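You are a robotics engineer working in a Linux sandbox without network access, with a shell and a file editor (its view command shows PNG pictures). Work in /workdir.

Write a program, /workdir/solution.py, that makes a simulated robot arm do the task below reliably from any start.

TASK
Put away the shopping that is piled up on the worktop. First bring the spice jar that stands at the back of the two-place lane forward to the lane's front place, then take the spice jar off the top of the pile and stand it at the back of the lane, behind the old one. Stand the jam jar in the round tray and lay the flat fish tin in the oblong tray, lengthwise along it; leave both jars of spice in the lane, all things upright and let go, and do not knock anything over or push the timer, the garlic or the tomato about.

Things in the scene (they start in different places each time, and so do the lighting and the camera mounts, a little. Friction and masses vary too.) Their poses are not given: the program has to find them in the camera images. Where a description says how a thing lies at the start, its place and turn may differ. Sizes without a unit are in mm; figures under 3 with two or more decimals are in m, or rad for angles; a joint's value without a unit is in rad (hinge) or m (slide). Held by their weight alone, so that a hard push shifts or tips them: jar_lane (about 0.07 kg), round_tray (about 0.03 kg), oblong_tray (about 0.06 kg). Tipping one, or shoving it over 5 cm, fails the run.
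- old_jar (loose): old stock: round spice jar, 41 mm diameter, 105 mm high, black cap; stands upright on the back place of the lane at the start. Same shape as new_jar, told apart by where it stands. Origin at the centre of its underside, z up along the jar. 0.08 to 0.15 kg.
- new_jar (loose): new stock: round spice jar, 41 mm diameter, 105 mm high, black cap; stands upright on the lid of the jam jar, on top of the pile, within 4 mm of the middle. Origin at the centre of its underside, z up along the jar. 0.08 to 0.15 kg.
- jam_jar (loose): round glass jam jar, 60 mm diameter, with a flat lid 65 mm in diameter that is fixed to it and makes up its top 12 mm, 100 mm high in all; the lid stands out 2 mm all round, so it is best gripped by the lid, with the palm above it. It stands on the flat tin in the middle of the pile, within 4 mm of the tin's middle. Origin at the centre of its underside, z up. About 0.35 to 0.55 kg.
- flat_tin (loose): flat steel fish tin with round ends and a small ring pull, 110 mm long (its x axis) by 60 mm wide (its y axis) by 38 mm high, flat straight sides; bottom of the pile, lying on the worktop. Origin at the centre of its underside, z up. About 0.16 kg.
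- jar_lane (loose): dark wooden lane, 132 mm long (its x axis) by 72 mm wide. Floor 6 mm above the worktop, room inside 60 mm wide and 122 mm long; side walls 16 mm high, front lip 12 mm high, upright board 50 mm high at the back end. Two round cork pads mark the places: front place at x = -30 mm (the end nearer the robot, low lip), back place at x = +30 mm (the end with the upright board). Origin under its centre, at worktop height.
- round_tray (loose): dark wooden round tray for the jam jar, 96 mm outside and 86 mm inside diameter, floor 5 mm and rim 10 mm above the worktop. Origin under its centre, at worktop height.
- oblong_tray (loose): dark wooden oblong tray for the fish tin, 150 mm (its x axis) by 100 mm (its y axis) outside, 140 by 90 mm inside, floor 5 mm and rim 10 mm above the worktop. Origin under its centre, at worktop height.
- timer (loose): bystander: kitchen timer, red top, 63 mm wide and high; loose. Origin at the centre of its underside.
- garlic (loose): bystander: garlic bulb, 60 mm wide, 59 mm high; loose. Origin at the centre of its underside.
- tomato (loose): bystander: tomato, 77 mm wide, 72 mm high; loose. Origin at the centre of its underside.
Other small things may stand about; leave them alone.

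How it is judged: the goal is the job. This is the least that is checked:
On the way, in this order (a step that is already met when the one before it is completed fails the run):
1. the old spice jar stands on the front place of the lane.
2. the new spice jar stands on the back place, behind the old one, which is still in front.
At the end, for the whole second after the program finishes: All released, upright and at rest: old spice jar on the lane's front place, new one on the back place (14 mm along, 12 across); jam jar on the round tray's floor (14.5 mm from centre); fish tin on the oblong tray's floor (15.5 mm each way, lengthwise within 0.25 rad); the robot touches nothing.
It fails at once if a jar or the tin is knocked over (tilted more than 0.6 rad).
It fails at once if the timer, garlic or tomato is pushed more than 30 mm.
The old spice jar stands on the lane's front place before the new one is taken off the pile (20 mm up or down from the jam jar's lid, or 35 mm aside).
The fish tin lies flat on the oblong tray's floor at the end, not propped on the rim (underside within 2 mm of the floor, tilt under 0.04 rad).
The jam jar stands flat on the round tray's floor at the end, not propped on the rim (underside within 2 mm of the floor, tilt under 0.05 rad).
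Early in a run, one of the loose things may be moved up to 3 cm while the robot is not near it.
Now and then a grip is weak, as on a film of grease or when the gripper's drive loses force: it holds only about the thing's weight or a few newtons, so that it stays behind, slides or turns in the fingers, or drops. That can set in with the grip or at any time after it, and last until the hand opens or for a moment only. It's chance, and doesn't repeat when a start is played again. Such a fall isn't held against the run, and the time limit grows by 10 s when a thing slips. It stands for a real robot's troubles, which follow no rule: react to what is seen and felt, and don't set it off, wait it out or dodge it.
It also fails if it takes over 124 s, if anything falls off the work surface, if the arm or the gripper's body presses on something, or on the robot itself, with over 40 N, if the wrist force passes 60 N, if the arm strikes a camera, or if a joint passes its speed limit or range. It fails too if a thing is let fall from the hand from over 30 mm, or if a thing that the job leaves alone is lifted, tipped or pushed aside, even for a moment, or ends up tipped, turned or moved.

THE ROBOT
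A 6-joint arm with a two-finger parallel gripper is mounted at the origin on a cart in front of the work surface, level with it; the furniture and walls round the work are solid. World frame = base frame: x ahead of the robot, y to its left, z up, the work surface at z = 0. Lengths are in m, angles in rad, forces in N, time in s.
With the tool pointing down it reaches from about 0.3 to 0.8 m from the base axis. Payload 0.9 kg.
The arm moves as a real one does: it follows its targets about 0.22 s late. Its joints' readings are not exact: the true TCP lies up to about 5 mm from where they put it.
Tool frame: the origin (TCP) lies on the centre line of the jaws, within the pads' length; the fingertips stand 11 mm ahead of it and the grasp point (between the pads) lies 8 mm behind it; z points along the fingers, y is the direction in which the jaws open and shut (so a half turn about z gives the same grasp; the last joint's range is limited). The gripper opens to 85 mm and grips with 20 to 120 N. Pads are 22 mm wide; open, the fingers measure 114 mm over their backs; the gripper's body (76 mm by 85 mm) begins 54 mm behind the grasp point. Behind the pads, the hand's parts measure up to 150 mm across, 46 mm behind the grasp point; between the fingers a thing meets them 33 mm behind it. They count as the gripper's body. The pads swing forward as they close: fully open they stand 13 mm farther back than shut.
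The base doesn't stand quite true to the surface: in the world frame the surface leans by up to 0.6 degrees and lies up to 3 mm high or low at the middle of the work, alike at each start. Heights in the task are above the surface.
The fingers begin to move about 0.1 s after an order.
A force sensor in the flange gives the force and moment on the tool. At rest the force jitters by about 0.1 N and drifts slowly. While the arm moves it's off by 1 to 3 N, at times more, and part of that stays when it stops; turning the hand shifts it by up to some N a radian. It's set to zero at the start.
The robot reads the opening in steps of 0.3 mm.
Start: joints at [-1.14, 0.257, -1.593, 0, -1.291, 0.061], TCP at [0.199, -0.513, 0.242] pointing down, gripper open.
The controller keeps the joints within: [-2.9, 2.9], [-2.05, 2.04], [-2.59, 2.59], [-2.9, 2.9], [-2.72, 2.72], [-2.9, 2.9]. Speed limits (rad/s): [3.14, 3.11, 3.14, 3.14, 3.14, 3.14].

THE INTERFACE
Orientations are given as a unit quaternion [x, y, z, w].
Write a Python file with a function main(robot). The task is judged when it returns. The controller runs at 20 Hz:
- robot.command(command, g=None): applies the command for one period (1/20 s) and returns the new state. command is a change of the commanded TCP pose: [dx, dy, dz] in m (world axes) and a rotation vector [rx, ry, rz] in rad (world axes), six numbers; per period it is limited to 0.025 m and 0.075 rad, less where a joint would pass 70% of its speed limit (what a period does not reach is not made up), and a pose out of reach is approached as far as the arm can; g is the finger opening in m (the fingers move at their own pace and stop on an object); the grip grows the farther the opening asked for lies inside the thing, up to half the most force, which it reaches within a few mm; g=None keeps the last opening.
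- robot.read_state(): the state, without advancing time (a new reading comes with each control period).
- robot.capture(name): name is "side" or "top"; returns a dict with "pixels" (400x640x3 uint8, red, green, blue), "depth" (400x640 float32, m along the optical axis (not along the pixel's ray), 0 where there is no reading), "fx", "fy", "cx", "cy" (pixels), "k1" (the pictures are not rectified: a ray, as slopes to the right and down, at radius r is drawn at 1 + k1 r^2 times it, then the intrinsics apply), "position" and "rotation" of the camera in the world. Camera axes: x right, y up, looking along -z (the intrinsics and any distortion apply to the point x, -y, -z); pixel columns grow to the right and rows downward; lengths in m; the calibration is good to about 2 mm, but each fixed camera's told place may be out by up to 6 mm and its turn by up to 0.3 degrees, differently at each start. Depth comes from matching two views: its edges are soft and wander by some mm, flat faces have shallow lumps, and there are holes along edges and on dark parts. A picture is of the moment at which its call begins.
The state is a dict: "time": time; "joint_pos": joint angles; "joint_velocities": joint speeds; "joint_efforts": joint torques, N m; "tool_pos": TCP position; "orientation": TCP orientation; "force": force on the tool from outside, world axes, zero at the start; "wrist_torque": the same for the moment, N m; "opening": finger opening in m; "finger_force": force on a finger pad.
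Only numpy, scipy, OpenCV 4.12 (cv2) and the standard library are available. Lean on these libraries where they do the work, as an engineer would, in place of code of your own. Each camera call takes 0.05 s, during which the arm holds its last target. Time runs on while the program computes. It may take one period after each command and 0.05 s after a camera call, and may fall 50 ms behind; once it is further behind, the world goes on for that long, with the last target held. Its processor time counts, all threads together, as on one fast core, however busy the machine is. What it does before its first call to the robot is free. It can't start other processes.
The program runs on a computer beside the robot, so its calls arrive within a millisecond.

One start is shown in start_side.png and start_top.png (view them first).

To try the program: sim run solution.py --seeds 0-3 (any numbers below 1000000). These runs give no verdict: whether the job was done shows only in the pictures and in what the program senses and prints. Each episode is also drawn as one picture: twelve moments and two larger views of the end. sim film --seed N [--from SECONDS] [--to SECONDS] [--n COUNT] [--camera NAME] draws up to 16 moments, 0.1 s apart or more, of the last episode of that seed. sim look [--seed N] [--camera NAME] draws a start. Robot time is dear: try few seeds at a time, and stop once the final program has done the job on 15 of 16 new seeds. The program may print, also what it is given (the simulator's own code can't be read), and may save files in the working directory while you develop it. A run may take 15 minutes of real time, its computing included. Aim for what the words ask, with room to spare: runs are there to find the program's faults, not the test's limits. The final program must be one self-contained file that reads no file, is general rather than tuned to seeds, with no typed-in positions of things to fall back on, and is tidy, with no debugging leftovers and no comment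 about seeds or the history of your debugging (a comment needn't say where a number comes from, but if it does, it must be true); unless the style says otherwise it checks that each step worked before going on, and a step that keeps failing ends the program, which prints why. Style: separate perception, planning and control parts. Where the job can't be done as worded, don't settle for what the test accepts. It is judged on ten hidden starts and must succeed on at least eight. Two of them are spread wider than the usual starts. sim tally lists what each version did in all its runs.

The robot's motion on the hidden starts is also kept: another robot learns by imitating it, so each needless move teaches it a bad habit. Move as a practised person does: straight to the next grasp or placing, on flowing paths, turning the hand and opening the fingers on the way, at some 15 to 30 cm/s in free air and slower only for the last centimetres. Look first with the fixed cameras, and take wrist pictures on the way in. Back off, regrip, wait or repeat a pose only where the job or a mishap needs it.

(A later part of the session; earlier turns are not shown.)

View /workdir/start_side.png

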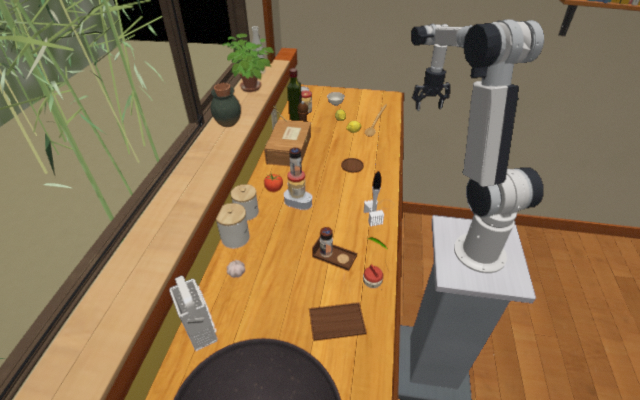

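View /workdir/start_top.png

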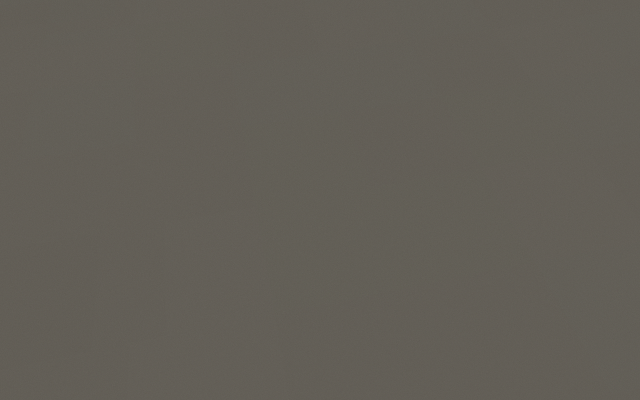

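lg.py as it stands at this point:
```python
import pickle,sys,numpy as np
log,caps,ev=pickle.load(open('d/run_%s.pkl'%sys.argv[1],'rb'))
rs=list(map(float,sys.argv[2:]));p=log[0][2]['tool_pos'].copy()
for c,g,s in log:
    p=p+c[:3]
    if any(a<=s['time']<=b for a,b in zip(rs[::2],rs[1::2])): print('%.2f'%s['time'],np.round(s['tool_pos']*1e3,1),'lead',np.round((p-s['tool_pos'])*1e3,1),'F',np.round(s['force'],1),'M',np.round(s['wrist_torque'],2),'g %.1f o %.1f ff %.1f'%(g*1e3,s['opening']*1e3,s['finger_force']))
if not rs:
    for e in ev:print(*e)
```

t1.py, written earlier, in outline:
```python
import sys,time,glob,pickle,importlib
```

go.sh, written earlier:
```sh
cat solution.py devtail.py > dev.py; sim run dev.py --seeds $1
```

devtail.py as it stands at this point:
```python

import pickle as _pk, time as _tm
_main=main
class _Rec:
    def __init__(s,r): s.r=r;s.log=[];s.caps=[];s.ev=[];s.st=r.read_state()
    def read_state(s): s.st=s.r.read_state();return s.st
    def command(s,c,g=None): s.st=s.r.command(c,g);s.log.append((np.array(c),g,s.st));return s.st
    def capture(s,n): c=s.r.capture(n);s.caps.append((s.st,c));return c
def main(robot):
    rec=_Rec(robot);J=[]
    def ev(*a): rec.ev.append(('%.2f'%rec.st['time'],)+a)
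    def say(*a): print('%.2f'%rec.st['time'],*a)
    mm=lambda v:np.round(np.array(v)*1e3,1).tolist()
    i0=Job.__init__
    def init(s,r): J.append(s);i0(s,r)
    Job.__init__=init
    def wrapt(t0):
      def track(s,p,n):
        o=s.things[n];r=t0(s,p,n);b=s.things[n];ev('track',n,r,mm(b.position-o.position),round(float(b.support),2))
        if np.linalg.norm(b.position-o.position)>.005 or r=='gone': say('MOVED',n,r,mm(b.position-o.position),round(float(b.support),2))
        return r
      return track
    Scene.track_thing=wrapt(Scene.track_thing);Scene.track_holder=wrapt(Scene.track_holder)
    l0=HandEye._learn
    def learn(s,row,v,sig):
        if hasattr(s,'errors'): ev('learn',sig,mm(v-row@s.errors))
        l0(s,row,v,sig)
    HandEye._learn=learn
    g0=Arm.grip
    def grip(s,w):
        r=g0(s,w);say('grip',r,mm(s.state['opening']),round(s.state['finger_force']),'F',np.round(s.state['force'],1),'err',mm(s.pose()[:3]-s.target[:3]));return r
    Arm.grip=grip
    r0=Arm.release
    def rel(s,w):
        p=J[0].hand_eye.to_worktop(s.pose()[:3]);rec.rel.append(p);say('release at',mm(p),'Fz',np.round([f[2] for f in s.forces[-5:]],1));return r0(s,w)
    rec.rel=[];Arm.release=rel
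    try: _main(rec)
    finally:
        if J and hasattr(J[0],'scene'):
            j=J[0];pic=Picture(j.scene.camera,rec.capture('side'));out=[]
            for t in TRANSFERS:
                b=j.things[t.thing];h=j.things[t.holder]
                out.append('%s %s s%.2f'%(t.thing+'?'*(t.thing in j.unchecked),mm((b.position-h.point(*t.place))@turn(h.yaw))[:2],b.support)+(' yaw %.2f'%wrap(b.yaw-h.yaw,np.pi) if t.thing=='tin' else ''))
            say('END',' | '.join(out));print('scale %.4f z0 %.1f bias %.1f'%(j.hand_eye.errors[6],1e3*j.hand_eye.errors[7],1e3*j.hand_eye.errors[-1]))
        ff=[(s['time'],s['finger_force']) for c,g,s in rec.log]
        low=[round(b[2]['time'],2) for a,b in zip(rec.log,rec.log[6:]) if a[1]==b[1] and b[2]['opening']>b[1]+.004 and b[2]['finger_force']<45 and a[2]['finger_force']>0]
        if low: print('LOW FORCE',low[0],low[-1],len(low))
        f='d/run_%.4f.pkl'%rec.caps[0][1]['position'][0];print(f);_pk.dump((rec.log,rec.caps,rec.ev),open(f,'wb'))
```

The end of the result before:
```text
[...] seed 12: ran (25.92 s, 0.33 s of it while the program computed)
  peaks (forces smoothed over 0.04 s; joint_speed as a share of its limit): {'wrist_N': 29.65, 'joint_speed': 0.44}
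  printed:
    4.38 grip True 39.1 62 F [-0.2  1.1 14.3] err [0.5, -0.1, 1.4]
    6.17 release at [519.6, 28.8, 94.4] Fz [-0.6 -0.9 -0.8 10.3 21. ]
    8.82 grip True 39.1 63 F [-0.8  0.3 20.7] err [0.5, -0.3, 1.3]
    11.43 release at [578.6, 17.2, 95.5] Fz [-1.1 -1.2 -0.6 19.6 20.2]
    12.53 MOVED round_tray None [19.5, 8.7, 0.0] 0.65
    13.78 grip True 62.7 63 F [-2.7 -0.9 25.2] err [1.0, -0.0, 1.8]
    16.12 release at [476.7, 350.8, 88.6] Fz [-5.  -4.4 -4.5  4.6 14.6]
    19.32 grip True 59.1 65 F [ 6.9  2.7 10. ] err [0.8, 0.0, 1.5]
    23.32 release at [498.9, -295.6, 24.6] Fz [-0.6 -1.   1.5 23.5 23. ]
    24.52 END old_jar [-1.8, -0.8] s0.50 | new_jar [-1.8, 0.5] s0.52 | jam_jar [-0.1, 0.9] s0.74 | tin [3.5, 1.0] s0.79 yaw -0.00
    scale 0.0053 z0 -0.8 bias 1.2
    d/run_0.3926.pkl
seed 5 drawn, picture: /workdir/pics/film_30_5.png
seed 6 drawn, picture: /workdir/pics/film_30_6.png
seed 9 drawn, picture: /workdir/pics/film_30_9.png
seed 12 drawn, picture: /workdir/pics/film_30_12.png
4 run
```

```bash
cd /workdir; python3 - <<'E'
d=open('devtail.py').read()
d=d.replace("_pk.dump((rec.log,rec.caps,rec.ev),open(f,'wb'))","_pk.dump((rec.log,[],rec.ev),open(f,'wb'))\n        for k in range(0,len(rec.caps),25): _pk.dump(rec.caps[k:k+25],open(f[:-4]+'_c%d.pkl'%(k//25),'wb'))")
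d=d.replace("low[-1],len(low))","low[-1],len(low),round(min(s['finger_force'] for c,g,s in rec.log if round(s['time'],2) in low),1))")
open('devtail.py','w').write(d)
E
python3 lg.py 0.3926 18.3 19.9 | cut -c1-130; bash go.sh 16-21
```

View /workdir/pics/film_30_12.png

```text
18.32 [494.4 173.7 105.1] lead [ -3.1 -10.2 -47.2] F [ 1.8 -0.4  0.9] M [-0.01  0.07 -0.03] g 84.0 o 84.9 ff 0.0
18.38 [494.7 171.   95.7] lead [ -3.4  -7.5 -46.6] F [ 1.8 -0.5  0.6] M [ 0.01  0.1  -0.02] g 84.0 o 84.9 ff 0.0
18.43 [494.8 169.2  85.9] lead [ -3.5  -5.6 -44.1] F [ 0.  -0.5  0. ] M [ 0.    0.06 -0.01] g 84.0 o 84.0 ff 0.0
18.48 [494.7 168.   76.1] lead [ -3.4  -4.5 -40.6] F [ 1.5  0.8 -0. ] M [-0.    0.07 -0.03] g 84.0 o 84.0 ff 0.0
18.52 [494.6 167.3  67. ] lead [ -3.3  -3.7 -36.6] F [ 1.1 -0.6  0.7] M [0.04 0.05 0.01] g 84.0 o 84.0 ff 0.0
18.57 [494.5 166.8  58.6] lead [ -3.2  -3.3 -32.6] F [ 1.5 -0.9  1.4] M [ 0.03  0.1  -0.02] g 84.0 o 84.0 ff 0.0
18.62 [494.4 166.6  51.2] lead [ -3.2  -3.  -28.6] F [ 1.4 -0.8  0.4] M [ 0.01  0.11 -0.05] g 84.0 o 84.0 ff 0.0
18.68 [494.2 166.4  44.4] lead [ -3.   -2.8 -24.3] F [ 1.1 -1.   0.5] M [ 0.05  0.08 -0.01] g 84.0 o 84.0 ff 0.0
18.73 [493.6 166.   38.1] lead [ -2.4  -2.4 -19.7] F [1.3 1.  1.4] M [ 0.02  0.1  -0.05] g 84.0 o 84.0 ff 0.0
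18.77 [493.  165.5  32.6] lead [ -1.8  -1.8 -15.2] F [1.4 0.1 0.1] M [ 0.02  0.06 -0.02] g 84.0 o 84.0 ff 0.0
18.82 [492.5 165.   28.2] lead [ -1.3  -1.4 -11.2] F [1.5 1.2 1. ] M [ 0.02  0.1  -0.04] g 84.0 o 84.0 ff 0.0
18.88 [492.1 164.6  24.8] lead [-0.9 -1.  -7.9] F [1.2 0.  0.2] M [ 0.02  0.08 -0.02] g 84.0 o 84.0 ff 0.0
18.93 [491.9 164.3  22.3] lead [-0.7 -0.7 -5.5] F [ 1.6 -0.4  1. ] M [ 0.04  0.09 -0.02] g 84.0 o 84.0 ff 0.0
18.98 [491.7 164.1  20.7] lead [-0.5 -0.5 -3.8] F [2.4 0.4 0.6] M [ 0.02  0.1  -0.04] g 84.0 o 84.0 ff 0.0
19.02 [491.7 164.   19.6] lead [-0.5 -0.4 -2.8] F [ 1.8 -0.3  0.3] M [ 0.02  0.08 -0.02] g 84.0 o 84.0 ff 0.0
19.07 [491.7 163.9  18.9] lead [-0.4 -0.3 -2.1] F [ 1.3 -0.4  0.4] M [ 0.02  0.08 -0.02] g 46.0 o 84.0 ff 0.0
19.12 [491.6 163.8  18.5] lead [-0.4 -0.2 -1.7] F [1.3 0.2 0.8] M [ 0.    0.08 -0.04] g 46.0 o 84.0 ff 0.0
19.18 [491.6 163.8  18.2] lead [-0.4 -0.2 -1.3] F [1.5 0.7 0.8] M [-0.01  0.09 -0.06] g 46.0 o 78.5 ff 0.0
19.23 [491.6 163.8  17.9] lead [-0.3 -0.1 -1.1] F [1.7 0.7 0.6] M [ 0.    0.09 -0.04] g 46.0 o 71.7 ff 0.0
19.27 [491.5 163.7  17.7] lead [-0.3 -0.1 -0.9] F [1.4 0.4 0.9] M [-0.    0.09 -0.04] g 46.0 o 64.6 ff 0.0
19.32 [491.9 163.9  18. ] lead [-0.7 -0.3 -1.2] F [ 6.9  2.7 10. ] M [ 0.13 -0.4  -0.05] g 46.0 o 59.1 ff 64.8
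19.38 [491.9 163.9  18. ] lead [-0.7 -0.3 -1. ] F [-1.5  0.9 29.7] M [ 0.08  0.96 -0.05] g 46.0 o 59.1 ff 68.0
19.43 [491.9 163.9  18. ] lead [-0.7 -0.3 -0.3] F [-1.4  1.1 30.4] M [ 0.15  1.03 -0.05] g 46.0 o 59.1 ff 68.1
19.48 [491.9 163.9  18. ] lead [-0.7 -0.3  1.2] F [-2.   0.9 30.3] M [ 0.15  1.02 -0.05] g 46.0 o 59.1 ff 68.1
19.52 [491.9 163.9  18. ] lead [-0.7 -0.3  3.8] F [-2.1  0.9 30. ] M [ 0.15  1.02 -0.05] g 46.0 o 59.1 ff 68.1
19.57 [491.9 163.9  18. ] lead [-0.6 -0.3  7.6] F [ 0.2  1.4 22.6] M [ 0.23  0.58 -0.05] g 46.0 o 59.1 ff 67.4
19.62 [491.8 163.9  18.1] lead [-0.5 -0.3 13. ] F [2.7 0.9 2.3] M [ 0.06 -0.   -0.08] g 46.0 o 59.1 ff 64.8
19.68 [490.8 163.5  18.6] lead [ 0.5  0.  19.5] F [ 2.   1.  -1.3] M [-0.01  0.09 -0.07] g 46.0 o 59.1 ff 64.5
19.73 [489.6 163.   20.6] lead [ 1.7  0.5 26.3] F [ 2.2 -0.4 -2.4] M [-0.01  0.08 -0.04] g 46.0 o 59.1 ff 64.5
19.82 [488.  162.3  29.6] lead [ 3.4  1.1 27.7] F [ 1.  -0.1 -2.5] M [-0.03  0.1  -0.04] g 46.0 o 59.1 ff 64.5
19.88 [488.4 162.4  35.6] lead [ 3.   0.8 36.7] F [ 0.8 -0.5 -3. ] M [ 0.01  0.04 -0.02] g 46.0 o 59.1 ff 64.5
seed 16: ran (7.07 s, 0.32 s of it while the program computed)
  peaks (forces smoothed over 0.04 s; joint_speed as a share of its limit): {'wrist_N': 27.4, 'joint_speed': 0.6}
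  printed:
    Stopped: the arm cannot reach old_jar
    5.72 END old_jar [53.2, -8.7] s0.00 | new_jar [-158.1, 454.8] s0.45 | jam_jar [224.8, 465.4] s0.51 | tin [19.7, -349.7] s0.62 yaw 1.10
    scale -0.0025 z0 -0.8 bias 0.2
    d/run_0.4039.pkl
seed 17: ran (25.96 s, 0.31 s of it while the program computed)
  peaks (forces smoothed over 0.04 s; joint_speed as a share of its limit): {'wrist_N': 25.66, 'joint_speed': 0.33}
  printed:
    3.61 grip True 39.1 61 F [-0.6 -0.9  9.3] err [0.4, -0.5, 1.4]
    5.41 release at [524.2, -311.4, 94.5] Fz [ 0.2 -0.5 -1.  15.7 17.4]
    8.56 grip True 39.1 64 F [-1.6 -1.1 20.4] err [0.4, -0.1, 1.3]
    11.96 release at [583.9, -317.3, 94.9] Fz [-0.3 -0.   0.5 14.7 14.7]
    15.06 grip True 62.7 62 F [-4.  -0.6 25.8] err [0.9, -0.2, 1.7]
    17.51 release at [616.8, -98.1, 88.6] Fz [-3.4 -3.7 -3.6 10.7 11.4]
    18.01 MOVED oblong_tray None [15.1, 16.2, 0.0] 0.73
    20.21 grip True 59.1 65 F [6.5 1.4 8.1] err [0.9, -0.0, 1.5]
    23.36 release at [493.7, 365.7, 24.1] Fz [-0.6  0.4 -0.2 14.7 20.8]
    24.56 END old_jar [0.1, 0.6] s0.51 | new_jar [0.8, -1.0] s0.45 | jam_jar [1.0, -0.6] s0.67 | tin [0.7, -0.5] s0.79 yaw -0.01
    scale 0.0026 z0 -0.7 bias 0.6
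    d/run_0.3796.pkl
seed 18: ran (33.22 s, 0.28 s of it while the program computed)
  peaks (forces smoothed over 0.04 s; joint_speed as a share of its limit): {'wrist_N': 22.22, 'joint_speed': 0.45}
  printed:
    5.38 grip True 39.1 61 F [-0.2 -2.8 10.4] err [0.5, -0.1, 1.4]
    7.17 release at [365.1, 449.6, 94.4] Fz [-0.8 -0.8 -1.  15.1 18.7]
    10.53 grip True 39.1 63 F [-0.8 -0.9 12.9] err [0.4, -0.1, 1.4]
    14.12 release at [421.9, 433.0, 97.0] Fz [-0.9 -0.8 -0.8 10.9 19.3]
    17.73 grip True 62.7 64 F [-0.9  2.  22.8] err [0.8, -0.3, 1.6]
    21.68 release at [533.1, -257.5, 88.0] Fz [-4.2 -4.  -4.2 12.5 12.9]
    22.18 MOVED oblong_tray None [17.1, -1.5, 0.0] 0.83
    25.73 grip True 59.1 67 F [9.2 1.  7. ] err [0.8, -0.1, 1.5]
    30.62 release at [691.2, -76.9, 24.0] Fz [-1.6 -1.4 -2.  15.1 14. ]
    31.82 END old_jar [0.5, 1.3] s0.47 | new_jar [1.7, 2.9] s0.43 | jam_jar [-0.2, 1.4] s0.88 | tin [0.5, 2.4] s0.84 yaw -0.03
    scale 0.0046 z0 -0.8 bias 1.2
    d/run_0.3746.pkl
seed 19: ran (27.52 s, 0.33 s of it while the program computed)
  peaks (forces smoothed over 0.04 s; joint_speed as a share of its limit): {'wrist_N': 21.99, 'joint_speed': 0.25}
  printed:
    5.42 grip True 39.4 61 F [-0.3  0.5  7.3] err [0.5, -0.2, 1.4]
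    7.22 release at [515.5, 378.4, 94.3] Fz [-2.  -1.7 -1.4 12.4 14.2]
    10.18 grip True 39.1 64 F [-1.4  0.4 15.2] err [0.4, -0.1, 1.4]
    13.18 release at [572.0, 360.5, 95.1] Fz [-1.3 -1.6 -1.5 13.7 14. ]
    15.88 grip True 62.7 66 F [-2.9  3.5 21.4] err [0.9, -0.3, 1.7]
    18.52 release at [625.7, -158.0, 87.5] Fz [-3.5 -4.  -4.1 11.8 11.2]
    19.02 MOVED oblong_tray None [-28.7, 0.7, 0.0] 0.9
    21.18 grip True 59.1 68 F [4.7 0.2 6.5] err [0.8, -0.1, 1.6]
    24.93 release at [539.7, -431.0, 24.2] Fz [-2.5 -2.  -2.3 18.8 16.4]
    26.12 END old_jar [0.3, 0.6] s0.45 | new_jar [1.2, 1.1] s0.48 | jam_jar [-1.3, -0.8] s0.85 | tin [-1.4, -1.2] s0.73 yaw -0.02
    scale -0.0038 z0 -2.4 bias 0.8
    d/run_0.3772.pkl
seed 20: ran (34.84 s, 0.29 s of it while the program computed)
  peaks (forces smoothed over 0.04 s; joint_speed as a share of its limit): {'wrist_N': 26.01, 'joint_speed': 0.3}
  printed:
    3.29 grip True 39.1 60 F [-3.3 -3.5  9.4] err [0.4, -0.5, 1.3]
    old_jar: it slipped from the fingers
    4.84 MOVED round_tray None [-18.7, -9.0, 0.0] 0.64
    6.39 grip True 39.1 60 F [-3.2 -3.   9.3] err [0.5, -0.5, 1.4]
    8.19 release at [449.4, -469.4, 94.5] Fz [ 0.1 -0.3 -0.1 15.2 15.3]
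    12.89 grip True 39.1 64 F [-3.8 -4.4 17.3] err [0.6, -0.2, 1.4]
    17.79 release at [509.6, -468.1, 95.4] Fz [-0.6 -0.1  0.   8.  14.2]
    22.44 grip True 62.7 64 F [-7.1 -3.1 23.5] err [0.8, 0.0, 1.7]
    25.04 release at [458.5, 75.0, 88.5] Fz [-4.3 -4.2 -3.9  9.4  9.6]
    27.74 grip True 59.1 67 F [2.7 2.7 6.8] err [0.6, 0.4, 1.6]
    32.24 release at [601.5, -86.0, 28.2] Fz [-1.4 -2.1 -0.8  4.1 16.4]
    33.44 END old_jar [-0.7, 0.6] s0.60 | new_jar [-1.2, -2.3] s0.58 | jam_jar [-0.8, 0.9] s0.80 | tin [-0.4, -0.3] s0.89 yaw -0.00
    scale 0.0033 z0 -1.3 bias 1.0
    LOW FORCE 3.54 29.19 11 0.0
    d/run_0.3879.pkl
seed 21: ran (34.5 s, 0.3 s of it while the program computed)
  peaks (forces smoothed over 0.04 s; joint_speed as a share of its limit): {'wrist_N': 23.66, 'joint_speed': 0.19}
  printed:
    4.55 grip True 39.1 62 F [-1.   1.7 10.7] err [0.5, -0.1, 1.4]
    6.35 release at [628.3, 36.4, 94.4] Fz [-0.1 -0.8 -1.   7.4 13.7]
    7.40 MOVED new_jar seen [13.1, -2.3, 0.0] 0.49
    9.60 grip True 39.1 64 F [-1.1  0.2 14.3] err [0.5, -0.1, 1.4]
    13.55 release at [685.1, 19.4, 94.9] Fz [-1.1 -0.6 -0.6 12.3 13.9]
    17.25 grip True 62.7 64 F [-1.7 -0.4 25. ] err [0.7, 0.3, 1.8]
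    22.65 release at [520.7, -409.4, 88.6] Fz [-4.3 -4.2 -3.5 10.2 10.7]
    23.15 MOVED oblong_tray None [21.2, -1.3, 0.0] 0.8
    28.15 grip True 59.1 67 F [4.  3.5 6.7] err [0.6, 0.3, 1.6]
    31.90 release at [533.0, 229.7, 24.8] Fz [-0.9 -0.1 -0.7 15.6 23.8]
    33.10 END old_jar [0.6, 0.2] s0.35 | new_jar [0.6, -1.6] s0.51 | jam_jar [0.1, -0.5] s0.91 | tin [0.5, 0.5] s0.81 yaw -0.00
    scale 0.0014 z0 -1.9 bias 1.3
    d/run_0.3893.pkl
seed 16 drawn, picture: /workdir/pics/film_36_16.png
seed 17 drawn, picture: /workdir/pics/film_36_17.png
seed 18 drawn, picture: /workdir/pics/film_36_18.png
seed 19 drawn, picture: /workdir/pics/film_36_19.png
seed 20 drawn, picture: /workdir/pics/film_36_20.png
seed 21 drawn, picture: /workdir/pics/film_36_21.png
6 run
```

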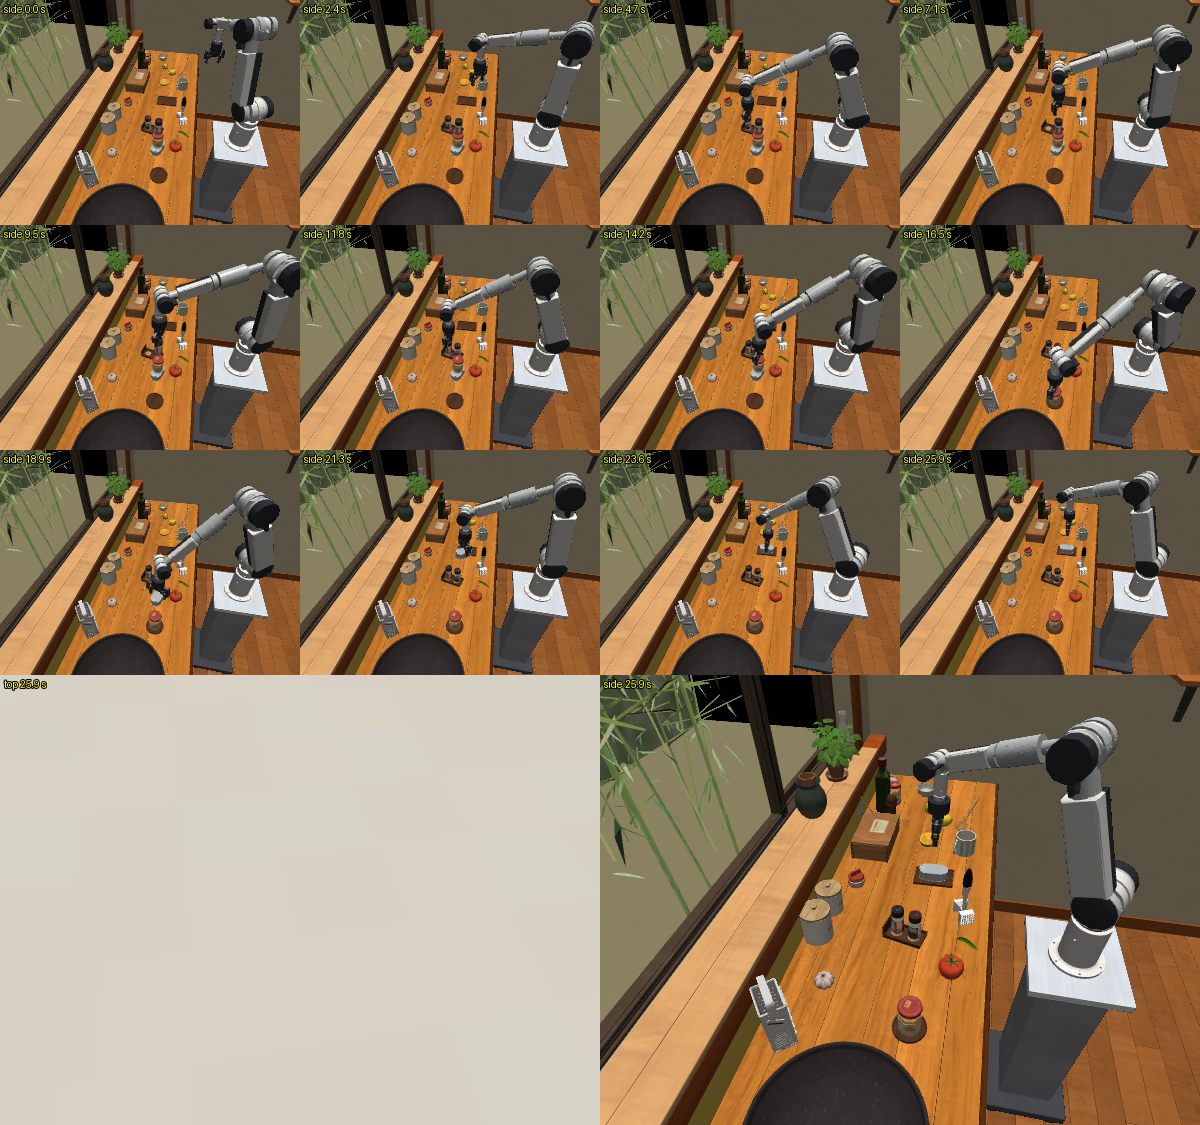

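View /workdir/pics/film_36_16.png

```bash
cd /workdir; python3 lg.py 0.4039 3 4.6 | cut -c1-120; python3 lg.py 0.4039 | grep -v learn;  python3 lg.py 0.3893 | grep -E "new_jar|jam"; python3 lg.py 0.3879 3.3 4.3| cut -c1-130
cat > t9.py <<'E'
import sys;k=sys.argv[1];sys.argv=['','solution','x']
from t1 import *
ims=[]
for k in k.split(','):
    caps=pickle.load(open('d/run_%s_c0.pkl'%k,'rb'));fr=merge([c for s,c in caps[:3]]);cam=Camera(caps[0][1],fr);pic=Picture(cam,fr);T=survey(pic)
    print({n:(b.position.round(3).tolist(),round(float(b.yaw),2),round(float(b.support),2)) for n,b in T.items()})
    print([(b.position.round(3),b.support) for b in find_standing(pic,SPICE_JAR,.006)])
    ims.append(np.hstack([draw(pic,[(T['new_jar'],[]),(T['jam_jar'],[T['new_jar']]),(T['tin'],[T['new_jar'],T['jam_jar']])],T['tin'].point(z=.12),40,45,7),draw(pic,[(T['old_jar'],[]),(T['lane'],[T['old_jar']])],T['lane'].point(z=.03),50,45,7)]))
cv2.imwrite('pics/a.png',np.vstack(ims))
E
python3 t9.py 0.4039,0.3893
```

View /workdir/pics/a.png

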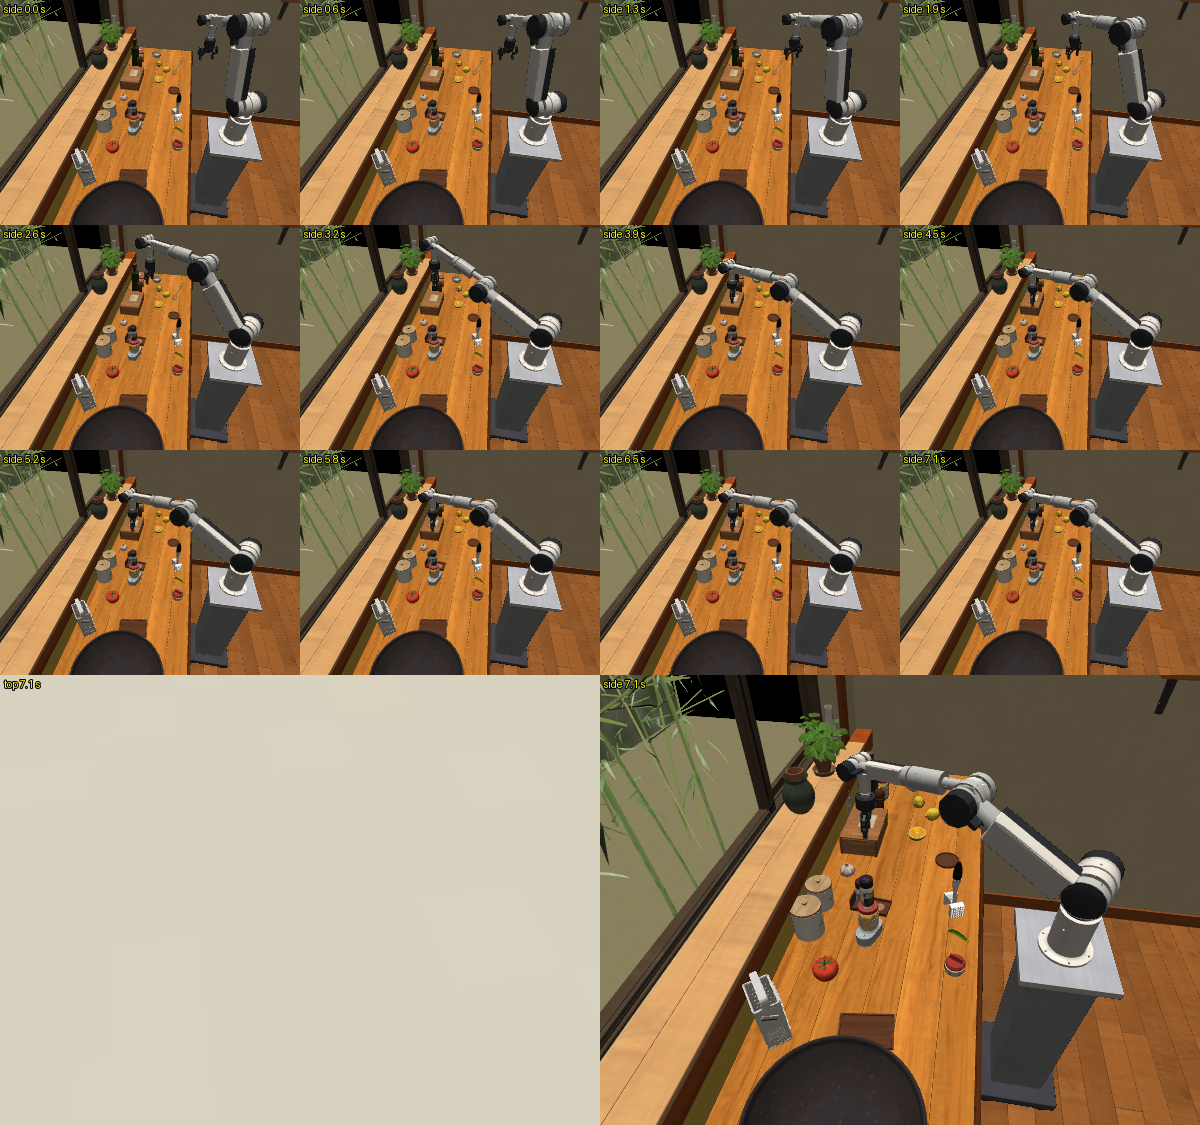

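```text
3.02 [ 702.9 -424.2  265.3] lead [50.2  8.8  3.3] F [ 2.8  1.5 -0.3] M [ 0.04 -0.15  0.02] g 85.0 o 84.9 ff 0.0
3.07 [ 707.8 -420.5  262.2] lead [57.9  7.3  4.5] F [1.8 2.  0.3] M [ 0.03 -0.1   0.02] g 85.0 o 84.9 ff 0.0
3.12 [ 712.3 -416.7  260.9] lead [63.   5.2  0.3] F [1.6 1.7 0.1] M [ 0.05 -0.11  0.02] g 85.0 o 84.9 ff 0.0
3.17 [ 717.  -412.8  260.3] lead [64.2  2.3 -9. ] F [1.7 0.  1.3] M [ 0.03 -0.07  0.01] g 85.0 o 84.9 ff 0.0
3.22 [ 722.2 -408.8  259.3] lead [ 61.7  -1.1 -21.6] F [-0.2  1.9  2.8] M [ 0.1  -0.06  0.  ] g 85.0 o 84.9 ff 0.0
3.27 [ 727.2 -405.1  254.4] lead [ 57.2  -4.7 -29.7] F [0.4 2.6 2.9] M [ 0.12 -0.09  0.03] g 85.0 o 84.9 ff 0.0
3.32 [ 732.  -402.4  245.6] lead [ 52.4  -7.4 -34.4] F [1.9 2.1 1.4] M [ 0.11 -0.11  0.02] g 85.0 o 84.9 ff 0.0
3.37 [ 736.2 -400.8  233.9] lead [ 48.2  -8.9 -36.2] F [1.6 0.8 1.8] M [ 0.07 -0.12  0.03] g 85.0 o 84.9 ff 0.0
3.47 [ 740.  -398.7  210.6] lead [ 44.5 -11.  -26.3] F [ 2.5  2.1 -0.3] M [ 0.08 -0.12  0.03] g 85.0 o 84.9 ff 0.0
3.52 [ 740.6 -398.1  202.3] lead [ 43.8 -11.6 -34.5] F [1.9 2.2 0.5] M [ 0.11 -0.08  0.02] g 85.0 o 84.9 ff 0.0
3.57 [ 741.4 -398.   193.9] lead [ 43.  -11.6 -41.8] F [3.6 2.5 2.2] M [ 0.08 -0.1   0.03] g 85.0 o 84.9 ff 0.0
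3.62 [ 742.1 -398.   183.5] lead [ 42.4 -11.5 -45.7] F [2.8 1.2 1.5] M [ 0.07 -0.09  0.02] g 85.0 o 84.9 ff 0.0
3.67 [ 742.4 -398.   171.2] lead [ 42.1 -11.6 -45.7] F [2.  1.1 0.6] M [ 0.08 -0.11  0.03] g 85.0 o 84.9 ff 0.0
3.72 [ 742.4 -397.9  157.8] lead [ 42.1 -11.7 -40.5] F [2.7 2.  1.7] M [ 0.07 -0.12  0.04] g 85.0 o 84.9 ff 0.0
3.77 [ 742.2 -397.7  144.3] lead [ 42.3 -11.8 -34. ] F [2.6 2.3 0.7] M [ 0.07 -0.09  0.03] g 85.0 o 84.9 ff 0.0
3.82 [ 741.9 -397.5  132.2] lead [ 42.6 -12.1 -27.7] F [ 2.6  0.7 -0.6] M [ 0.07 -0.07  0.03] g 85.0 o 84.9 ff 0.0
3.87 [ 741.7 -397.3  122.6] lead [ 42.8 -12.2 -22.9] F [1.7 1.1 0.5] M [ 0.09 -0.08  0.02] g 65.0 o 84.9 ff 0.0
3.92 [ 741.8 -397.4  115. ] lead [ 42.7 -12.1 -19.3] F [ 1.8  1.5 -0.9] M [ 0.08 -0.07  0.02] g 65.0 o 84.9 ff 0.0
3.97 [ 742.  -397.4  108.8] lead [ 42.5 -12.1 -16.3] F [2.5 2.3 0.5] M [ 0.1  -0.07  0.01] g 65.0 o 79.5 ff 0.0
4.02 [ 742.2 -397.5  103.1] lead [ 42.3 -12.  -12.8] F [ 1.7  1.5 -0.5] M [ 0.09 -0.09  0.01] g 65.0 o 72.7 ff 0.0
4.07 [ 742.  -397.4   97.5] lead [ 42.5 -12.   -8.8] F [ 1.9  1.8 -1.4] M [ 0.11 -0.09  0.02] g 65.0 o 66.2 ff 0.0
4.12 [ 741.8 -397.3   92.6] lead [ 42.7 -12.2  -4.7] F [ 1.8  1.1 -0.1] M [ 0.05 -0.09  0.04] g 65.0 o 64.9 ff 0.0
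4.17 [ 741.5 -397.2   88.5] lead [ 43.  -12.3  -1. ] F [ 2.8  0.7 -0.5] M [ 0.04 -0.08  0.03] g 65.0 o 64.9 ff 0.0
4.22 [ 741.4 -397.1   85.4] lead [ 43.2 -12.4   2. ] F [ 3.1  1.9 -0.5] M [ 0.1  -0.1   0.03] g 65.0 o 64.9 ff 0.0
4.27 [ 741.4 -397.1   84.7] lead [ 43.1 -12.4   2.7] F [ 0.2  4.1 18.9] M [1.12 0.35 0.1 ] g 65.0 o 64.9 ff 9.6
4.32 [ 741.4 -397.1   84.8] lead [ 43.1 -12.3   2.7] F [-2.   4.9 18.4] M [1.22 0.8  0.17] g 65.0 o 64.9 ff 8.8
4.37 [ 741.4 -397.1   84.7] lead [ 43.1 -12.3   2.7] F [-2.9  5.5 20.8] M [1.44 0.99 0.21] g 65.0 o 64.9 ff 10.3
4.42 [ 741.4 -397.1   84.7] lead [ 43.1 -12.3   2.7] F [-4.   5.8 22.8] M [1.58 1.14 0.23] g 65.0 o 64.9 ff 11.3
4.47 [ 741.5 -397.1   84.7] lead [ 43.1 -12.3   2.7] F [-4.4  6.1 24.3] M [1.69 1.22 0.25] g 65.0 o 64.9 ff 11.9
4.52 [ 741.5 -397.1   84.7] lead [ 43.  -12.3   2.8] F [-4.3  6.3 24.9] M [1.75 1.29 0.25] g 65.0 o 64.9 ff 12.3
4.57 [ 741.5 -397.1   84.7] lead [ 43.  -12.3   2.8] F [-4.8  6.4 25.5] M [1.79 1.32 0.27] g 65.0 o 64.9 ff 12.5
0.77 track old_jar hidden [0.0, 0.0, 0.0] 0.0
0.82 track lane None [-0.1, 0.1, 0.0] 0.22
1.22 track old_jar hidden [0.0, 0.0, 0.0] 0.0
1.27 track lane None [0.5, -0.1, 0.0] 0.25
1.67 track old_jar hidden [0.0, 0.0, 0.0] 0.0
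1.72 track lane None [-0.5, -0.0, 0.0] 0.25
2.12 track old_jar hidden [0.0, 0.0, 0.0] 0.0
2.17 track lane None [0.3, -0.0, 0.0] 0.26
2.57 track old_jar hidden [0.0, 0.0, 0.0] 0.0
2.62 track lane None [-0.5, 0.0, 0.0] 0.25
3.02 track old_jar hidden [0.0, 0.0, 0.0] 0.0
3.07 track lane None [1.0, 0.0, 0.0] 0.27
3.47 track old_jar hidden [0.0, 0.0, 0.0] 0.0
3.52 track lane None [-0.6, 0.0, 0.0] 0.26
7.40 track new_jar seen [13.1, -2.3, 0.0] 0.49
7.85 track new_jar seen [0.0, 0.0, 0.0] 0.49
8.30 track new_jar seen [-0.0, -0.0, 0.0] 0.48
14.60 track jam_jar seen [0.6, 0.5, 0.0] 0.61
14.70 track new_jar seen [0.3, -1.8, 0.0] 0.41
15.05 track jam_jar seen [0.0, -0.0, 0.0] 0.61
15.15 track new_jar hidden [0.0, 0.0, 0.0] 0.41
15.50 track jam_jar seen [-0.0, -0.0, 0.0] 0.62
15.60 track new_jar seen [-0.6, 0.3, 0.0] 0.44
15.95 track jam_jar seen [-0.0, 0.0, 0.0] 0.61
16.05 track new_jar seen [0.1, 0.1, 0.0] 0.51
23.20 track jam_jar seen [-0.1, -1.2, 0.0] 0.49
23.65 track jam_jar seen [0.2, 0.6, 0.0] 0.67
24.10 track jam_jar seen [0.0, 0.0, 0.0] 0.67
24.55 track jam_jar hidden [0.0, 0.0, 0.0] 0.67
25.00 track jam_jar hidden [0.0, 0.0, 0.0] 0.67
25.45 track jam_jar hidden [0.0, 0.0, 0.0] 0.67
25.90 track jam_jar hidden [0.0, 0.0, 0.0] 0.67
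26.35 track jam_jar hidden [0.0, 0.0, 0.0] 0.67
26.80 track jam_jar hidden [0.0, 0.0, 0.0] 0.67
27.25 track jam_jar seen [-0.3, 0.6, 0.0] 0.91
33.10 track new_jar seen [0.0, 0.0, 0.0] 0.51
33.10 track jam_jar hidden [0.0, 0.0, 0.0] 0.91
3.34 [ 505.8 -469.5   90. ] lead [-0.3  0.2 -0.8] F [-3.4 -3.1 11.1] M [-0.1   0.11 -0.04] g 27.0 o 39.1 ff 60.7
3.39 [ 505.8 -469.5   90. ] lead [-0.3  0.2 -0.2] F [-3.  -2.9 11.5] M [-0.12  0.11 -0.05] g 27.0 o 39.1 ff 60.7
3.44 [ 505.8 -469.5   89.8] lead [-0.3  0.1  1.4] F [-3.1 -2.1  6.1] M [ 0.    0.05 -0.04] g 27.0 o 39.1 ff 62.9
3.49 [ 505.7 -469.4   89.8] lead [-0.3  0.1  3.8] F [-2.8 -3.3  0.6] M [-0.04  0.05 -0.03] g 27.0 o 39.1 ff 62.3
3.54 [ 505.7 -469.4   89.8] lead [-0.3  0.1  7.4] F [-2.9 -2.9  0.1] M [-0.05  0.04 -0.05] g 27.0 o 40.4 ff 10.0
3.59 [ 505.7 -469.4   89.8] lead [-0.3  0.  12.4] F [-2.8 -4.2  0.8] M [-0.14 -0.   -0.04] g 27.0 o 40.7 ff 3.4
3.64 [ 505.  -468.8   89.8] lead [ 0.2 -0.6 18.9] F [-2.1 -3.5  0.3] M [-0.13 -0.01 -0.04] g 27.0 o 40.7 ff 2.6
3.69 [ 503.8 -467.8   90.7] lead [ 0.1 -1.6 25.3] F [-3.2 -3.4 -0.5] M [-0.1   0.04 -0.03] g 27.0 o 40.7 ff 2.4
3.74 [ 503.2 -467.3   93.9] lead [-2.7 -2.1 29.7] F [-2.5 -3.9 -0.2] M [-0.09  0.03 -0.03] g 27.0 o 40.7 ff 2.1
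3.79 [ 503.2 -467.3   99.5] lead [-8.7 -2.1 31.4] F [-3.  -2.9 -0.3] M [-0.09  0.04 -0.05] g 27.0 o 40.7 ff 1.5
3.84 [ 503.1 -467.2  106.6] lead [-16.9  -2.3  30.9] F [-4.4 -4.4  0.8] M [-0.08  0.   -0.06] g 27.0 o 40.4 ff 1.1
3.89 [ 502.  -467.4  114.7] lead [-26.1  -2.2  28.1] F [-3.4 -3.1 -0.5] M [-0.03 -0.   -0.05] g 27.0 o 40.1 ff 1.7
3.94 [ 499.4 -468.3  123.5] lead [-33.7  -1.2  22.8] F [-0.6 -4.2  0.9] M [-0.04 -0.04 -0.04] g 27.0 o 34.9 ff 0.0
3.99 [ 493.9 -469.   131. ] lead [-36.8  -0.6  16.6] F [-1.3 -2.6 -0.2] M [-0.02 -0.03 -0.04] g 27.0 o 27.8 ff 0.0
4.04 [ 486.4 -469.3  137. ] lead [-7.5 -0.   0.8] F [-2.1 -1.9  0.4] M [-0.01  0.03 -0.05] g 27.0 o 27.1 ff 0.0
4.09 [ 479.7 -469.8  141.8] lead [-0.7  0.4 -3.5] F [-4.8 -2.5  0.8] M [-0.03  0.18 -0.03] g 85.0 o 27.1 ff 0.0
4.14 [ 477.3 -470.4  144.2] lead [ 1.7  1.1 -4.7] F [-3.6 -3.5  1.3] M [-0.05  0.11 -0.04] g 85.0 o 27.1 ff 0.0
4.19 [ 477.2 -470.5  144.2] lead [ 1.8  1.1 -1.9] F [-2.3 -3.2  0.3] M [-0.03  0.01 -0.03] g 85.0 o 32.9 ff 0.0
4.24 [ 476.9 -470.3  143.5] lead [2.1 0.9 3.4] F [-2.3 -3.5  0.1] M [-0.05  0.04 -0.04] g 85.0 o 40.4 ff 0.0
4.29 [ 476.3 -469.7  142.7] lead [ 2.6  0.3 11.2] F [-2.9 -3.2  0.2] M [-0.05  0.05 -0.02] g 85.0 o 47.8 ff 0.0
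{'old_jar': ([0.786, -0.415, 0.006], 0.0, 0.0), 'new_jar': ([0.639, 0.05, 0.138], 0.0, 0.45), 'jam_jar': ([0.638, 0.049, 0.038], 0.0, 0.51), 'tin': ([0.638, 0.05, 0.0], 1.23, 0.62), 'lane': ([0.763, -0.406, 0.0], -0.01, 0.25), 'round_tray': ([0.413, -0.416, 0.0], 0.0, 0.74), 'oblong_tray': ([0.573, 0.394, 0.0], 0.13, 0.55)}
[(array([0.803, 0.075, 0.006]), np.float64(0.2550865607004251)), (array([ 0.387, -0.134,  0.006]), np.float64(0.23620452374594306)), (array([0.785, 0.444, 0.006]), np.float64(0.22214772064499747)), (array([0.623, 0.06 , 0.006]), np.float64(0.14513222932305134))]
{'old_jar': ([0.688, 0.019, 0.006], 0.0, 0.53), 'new_jar': ([0.447, 0.374, 0.138], 0.0, 0.34), 'jam_jar': ([0.456, 0.371, 0.038], 0.0, 0.54), 'tin': ([0.454, 0.37, 0.0], 0.54, 0.71), 'lane': ([0.656, 0.028, 0.0], -0.3, 0.68), 'round_tray': ([0.52, -0.407, 0.0], 0.0, 0.84), 'oblong_tray': ([0.511, 0.231, 0.0], 0.11, 0.6)}
[(array([0.688, 0.019, 0.006]), np.float64(0.5298230740072639)), (array([ 0.798, -0.051,  0.006]), np.float64(0.2887590377585974)), (array([0.774, 0.448, 0.006]), np.float64(0.2173470050793471)), (array([0.445, 0.381, 0.006]), np.float64(0.17581302879815633)), (array([ 0.38 , -0.138,  0.006]), np.float64(0.15948905161751506)), (array([0.794, 0.081, 0.006]), np.float64(0.10893953649568143))]
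```

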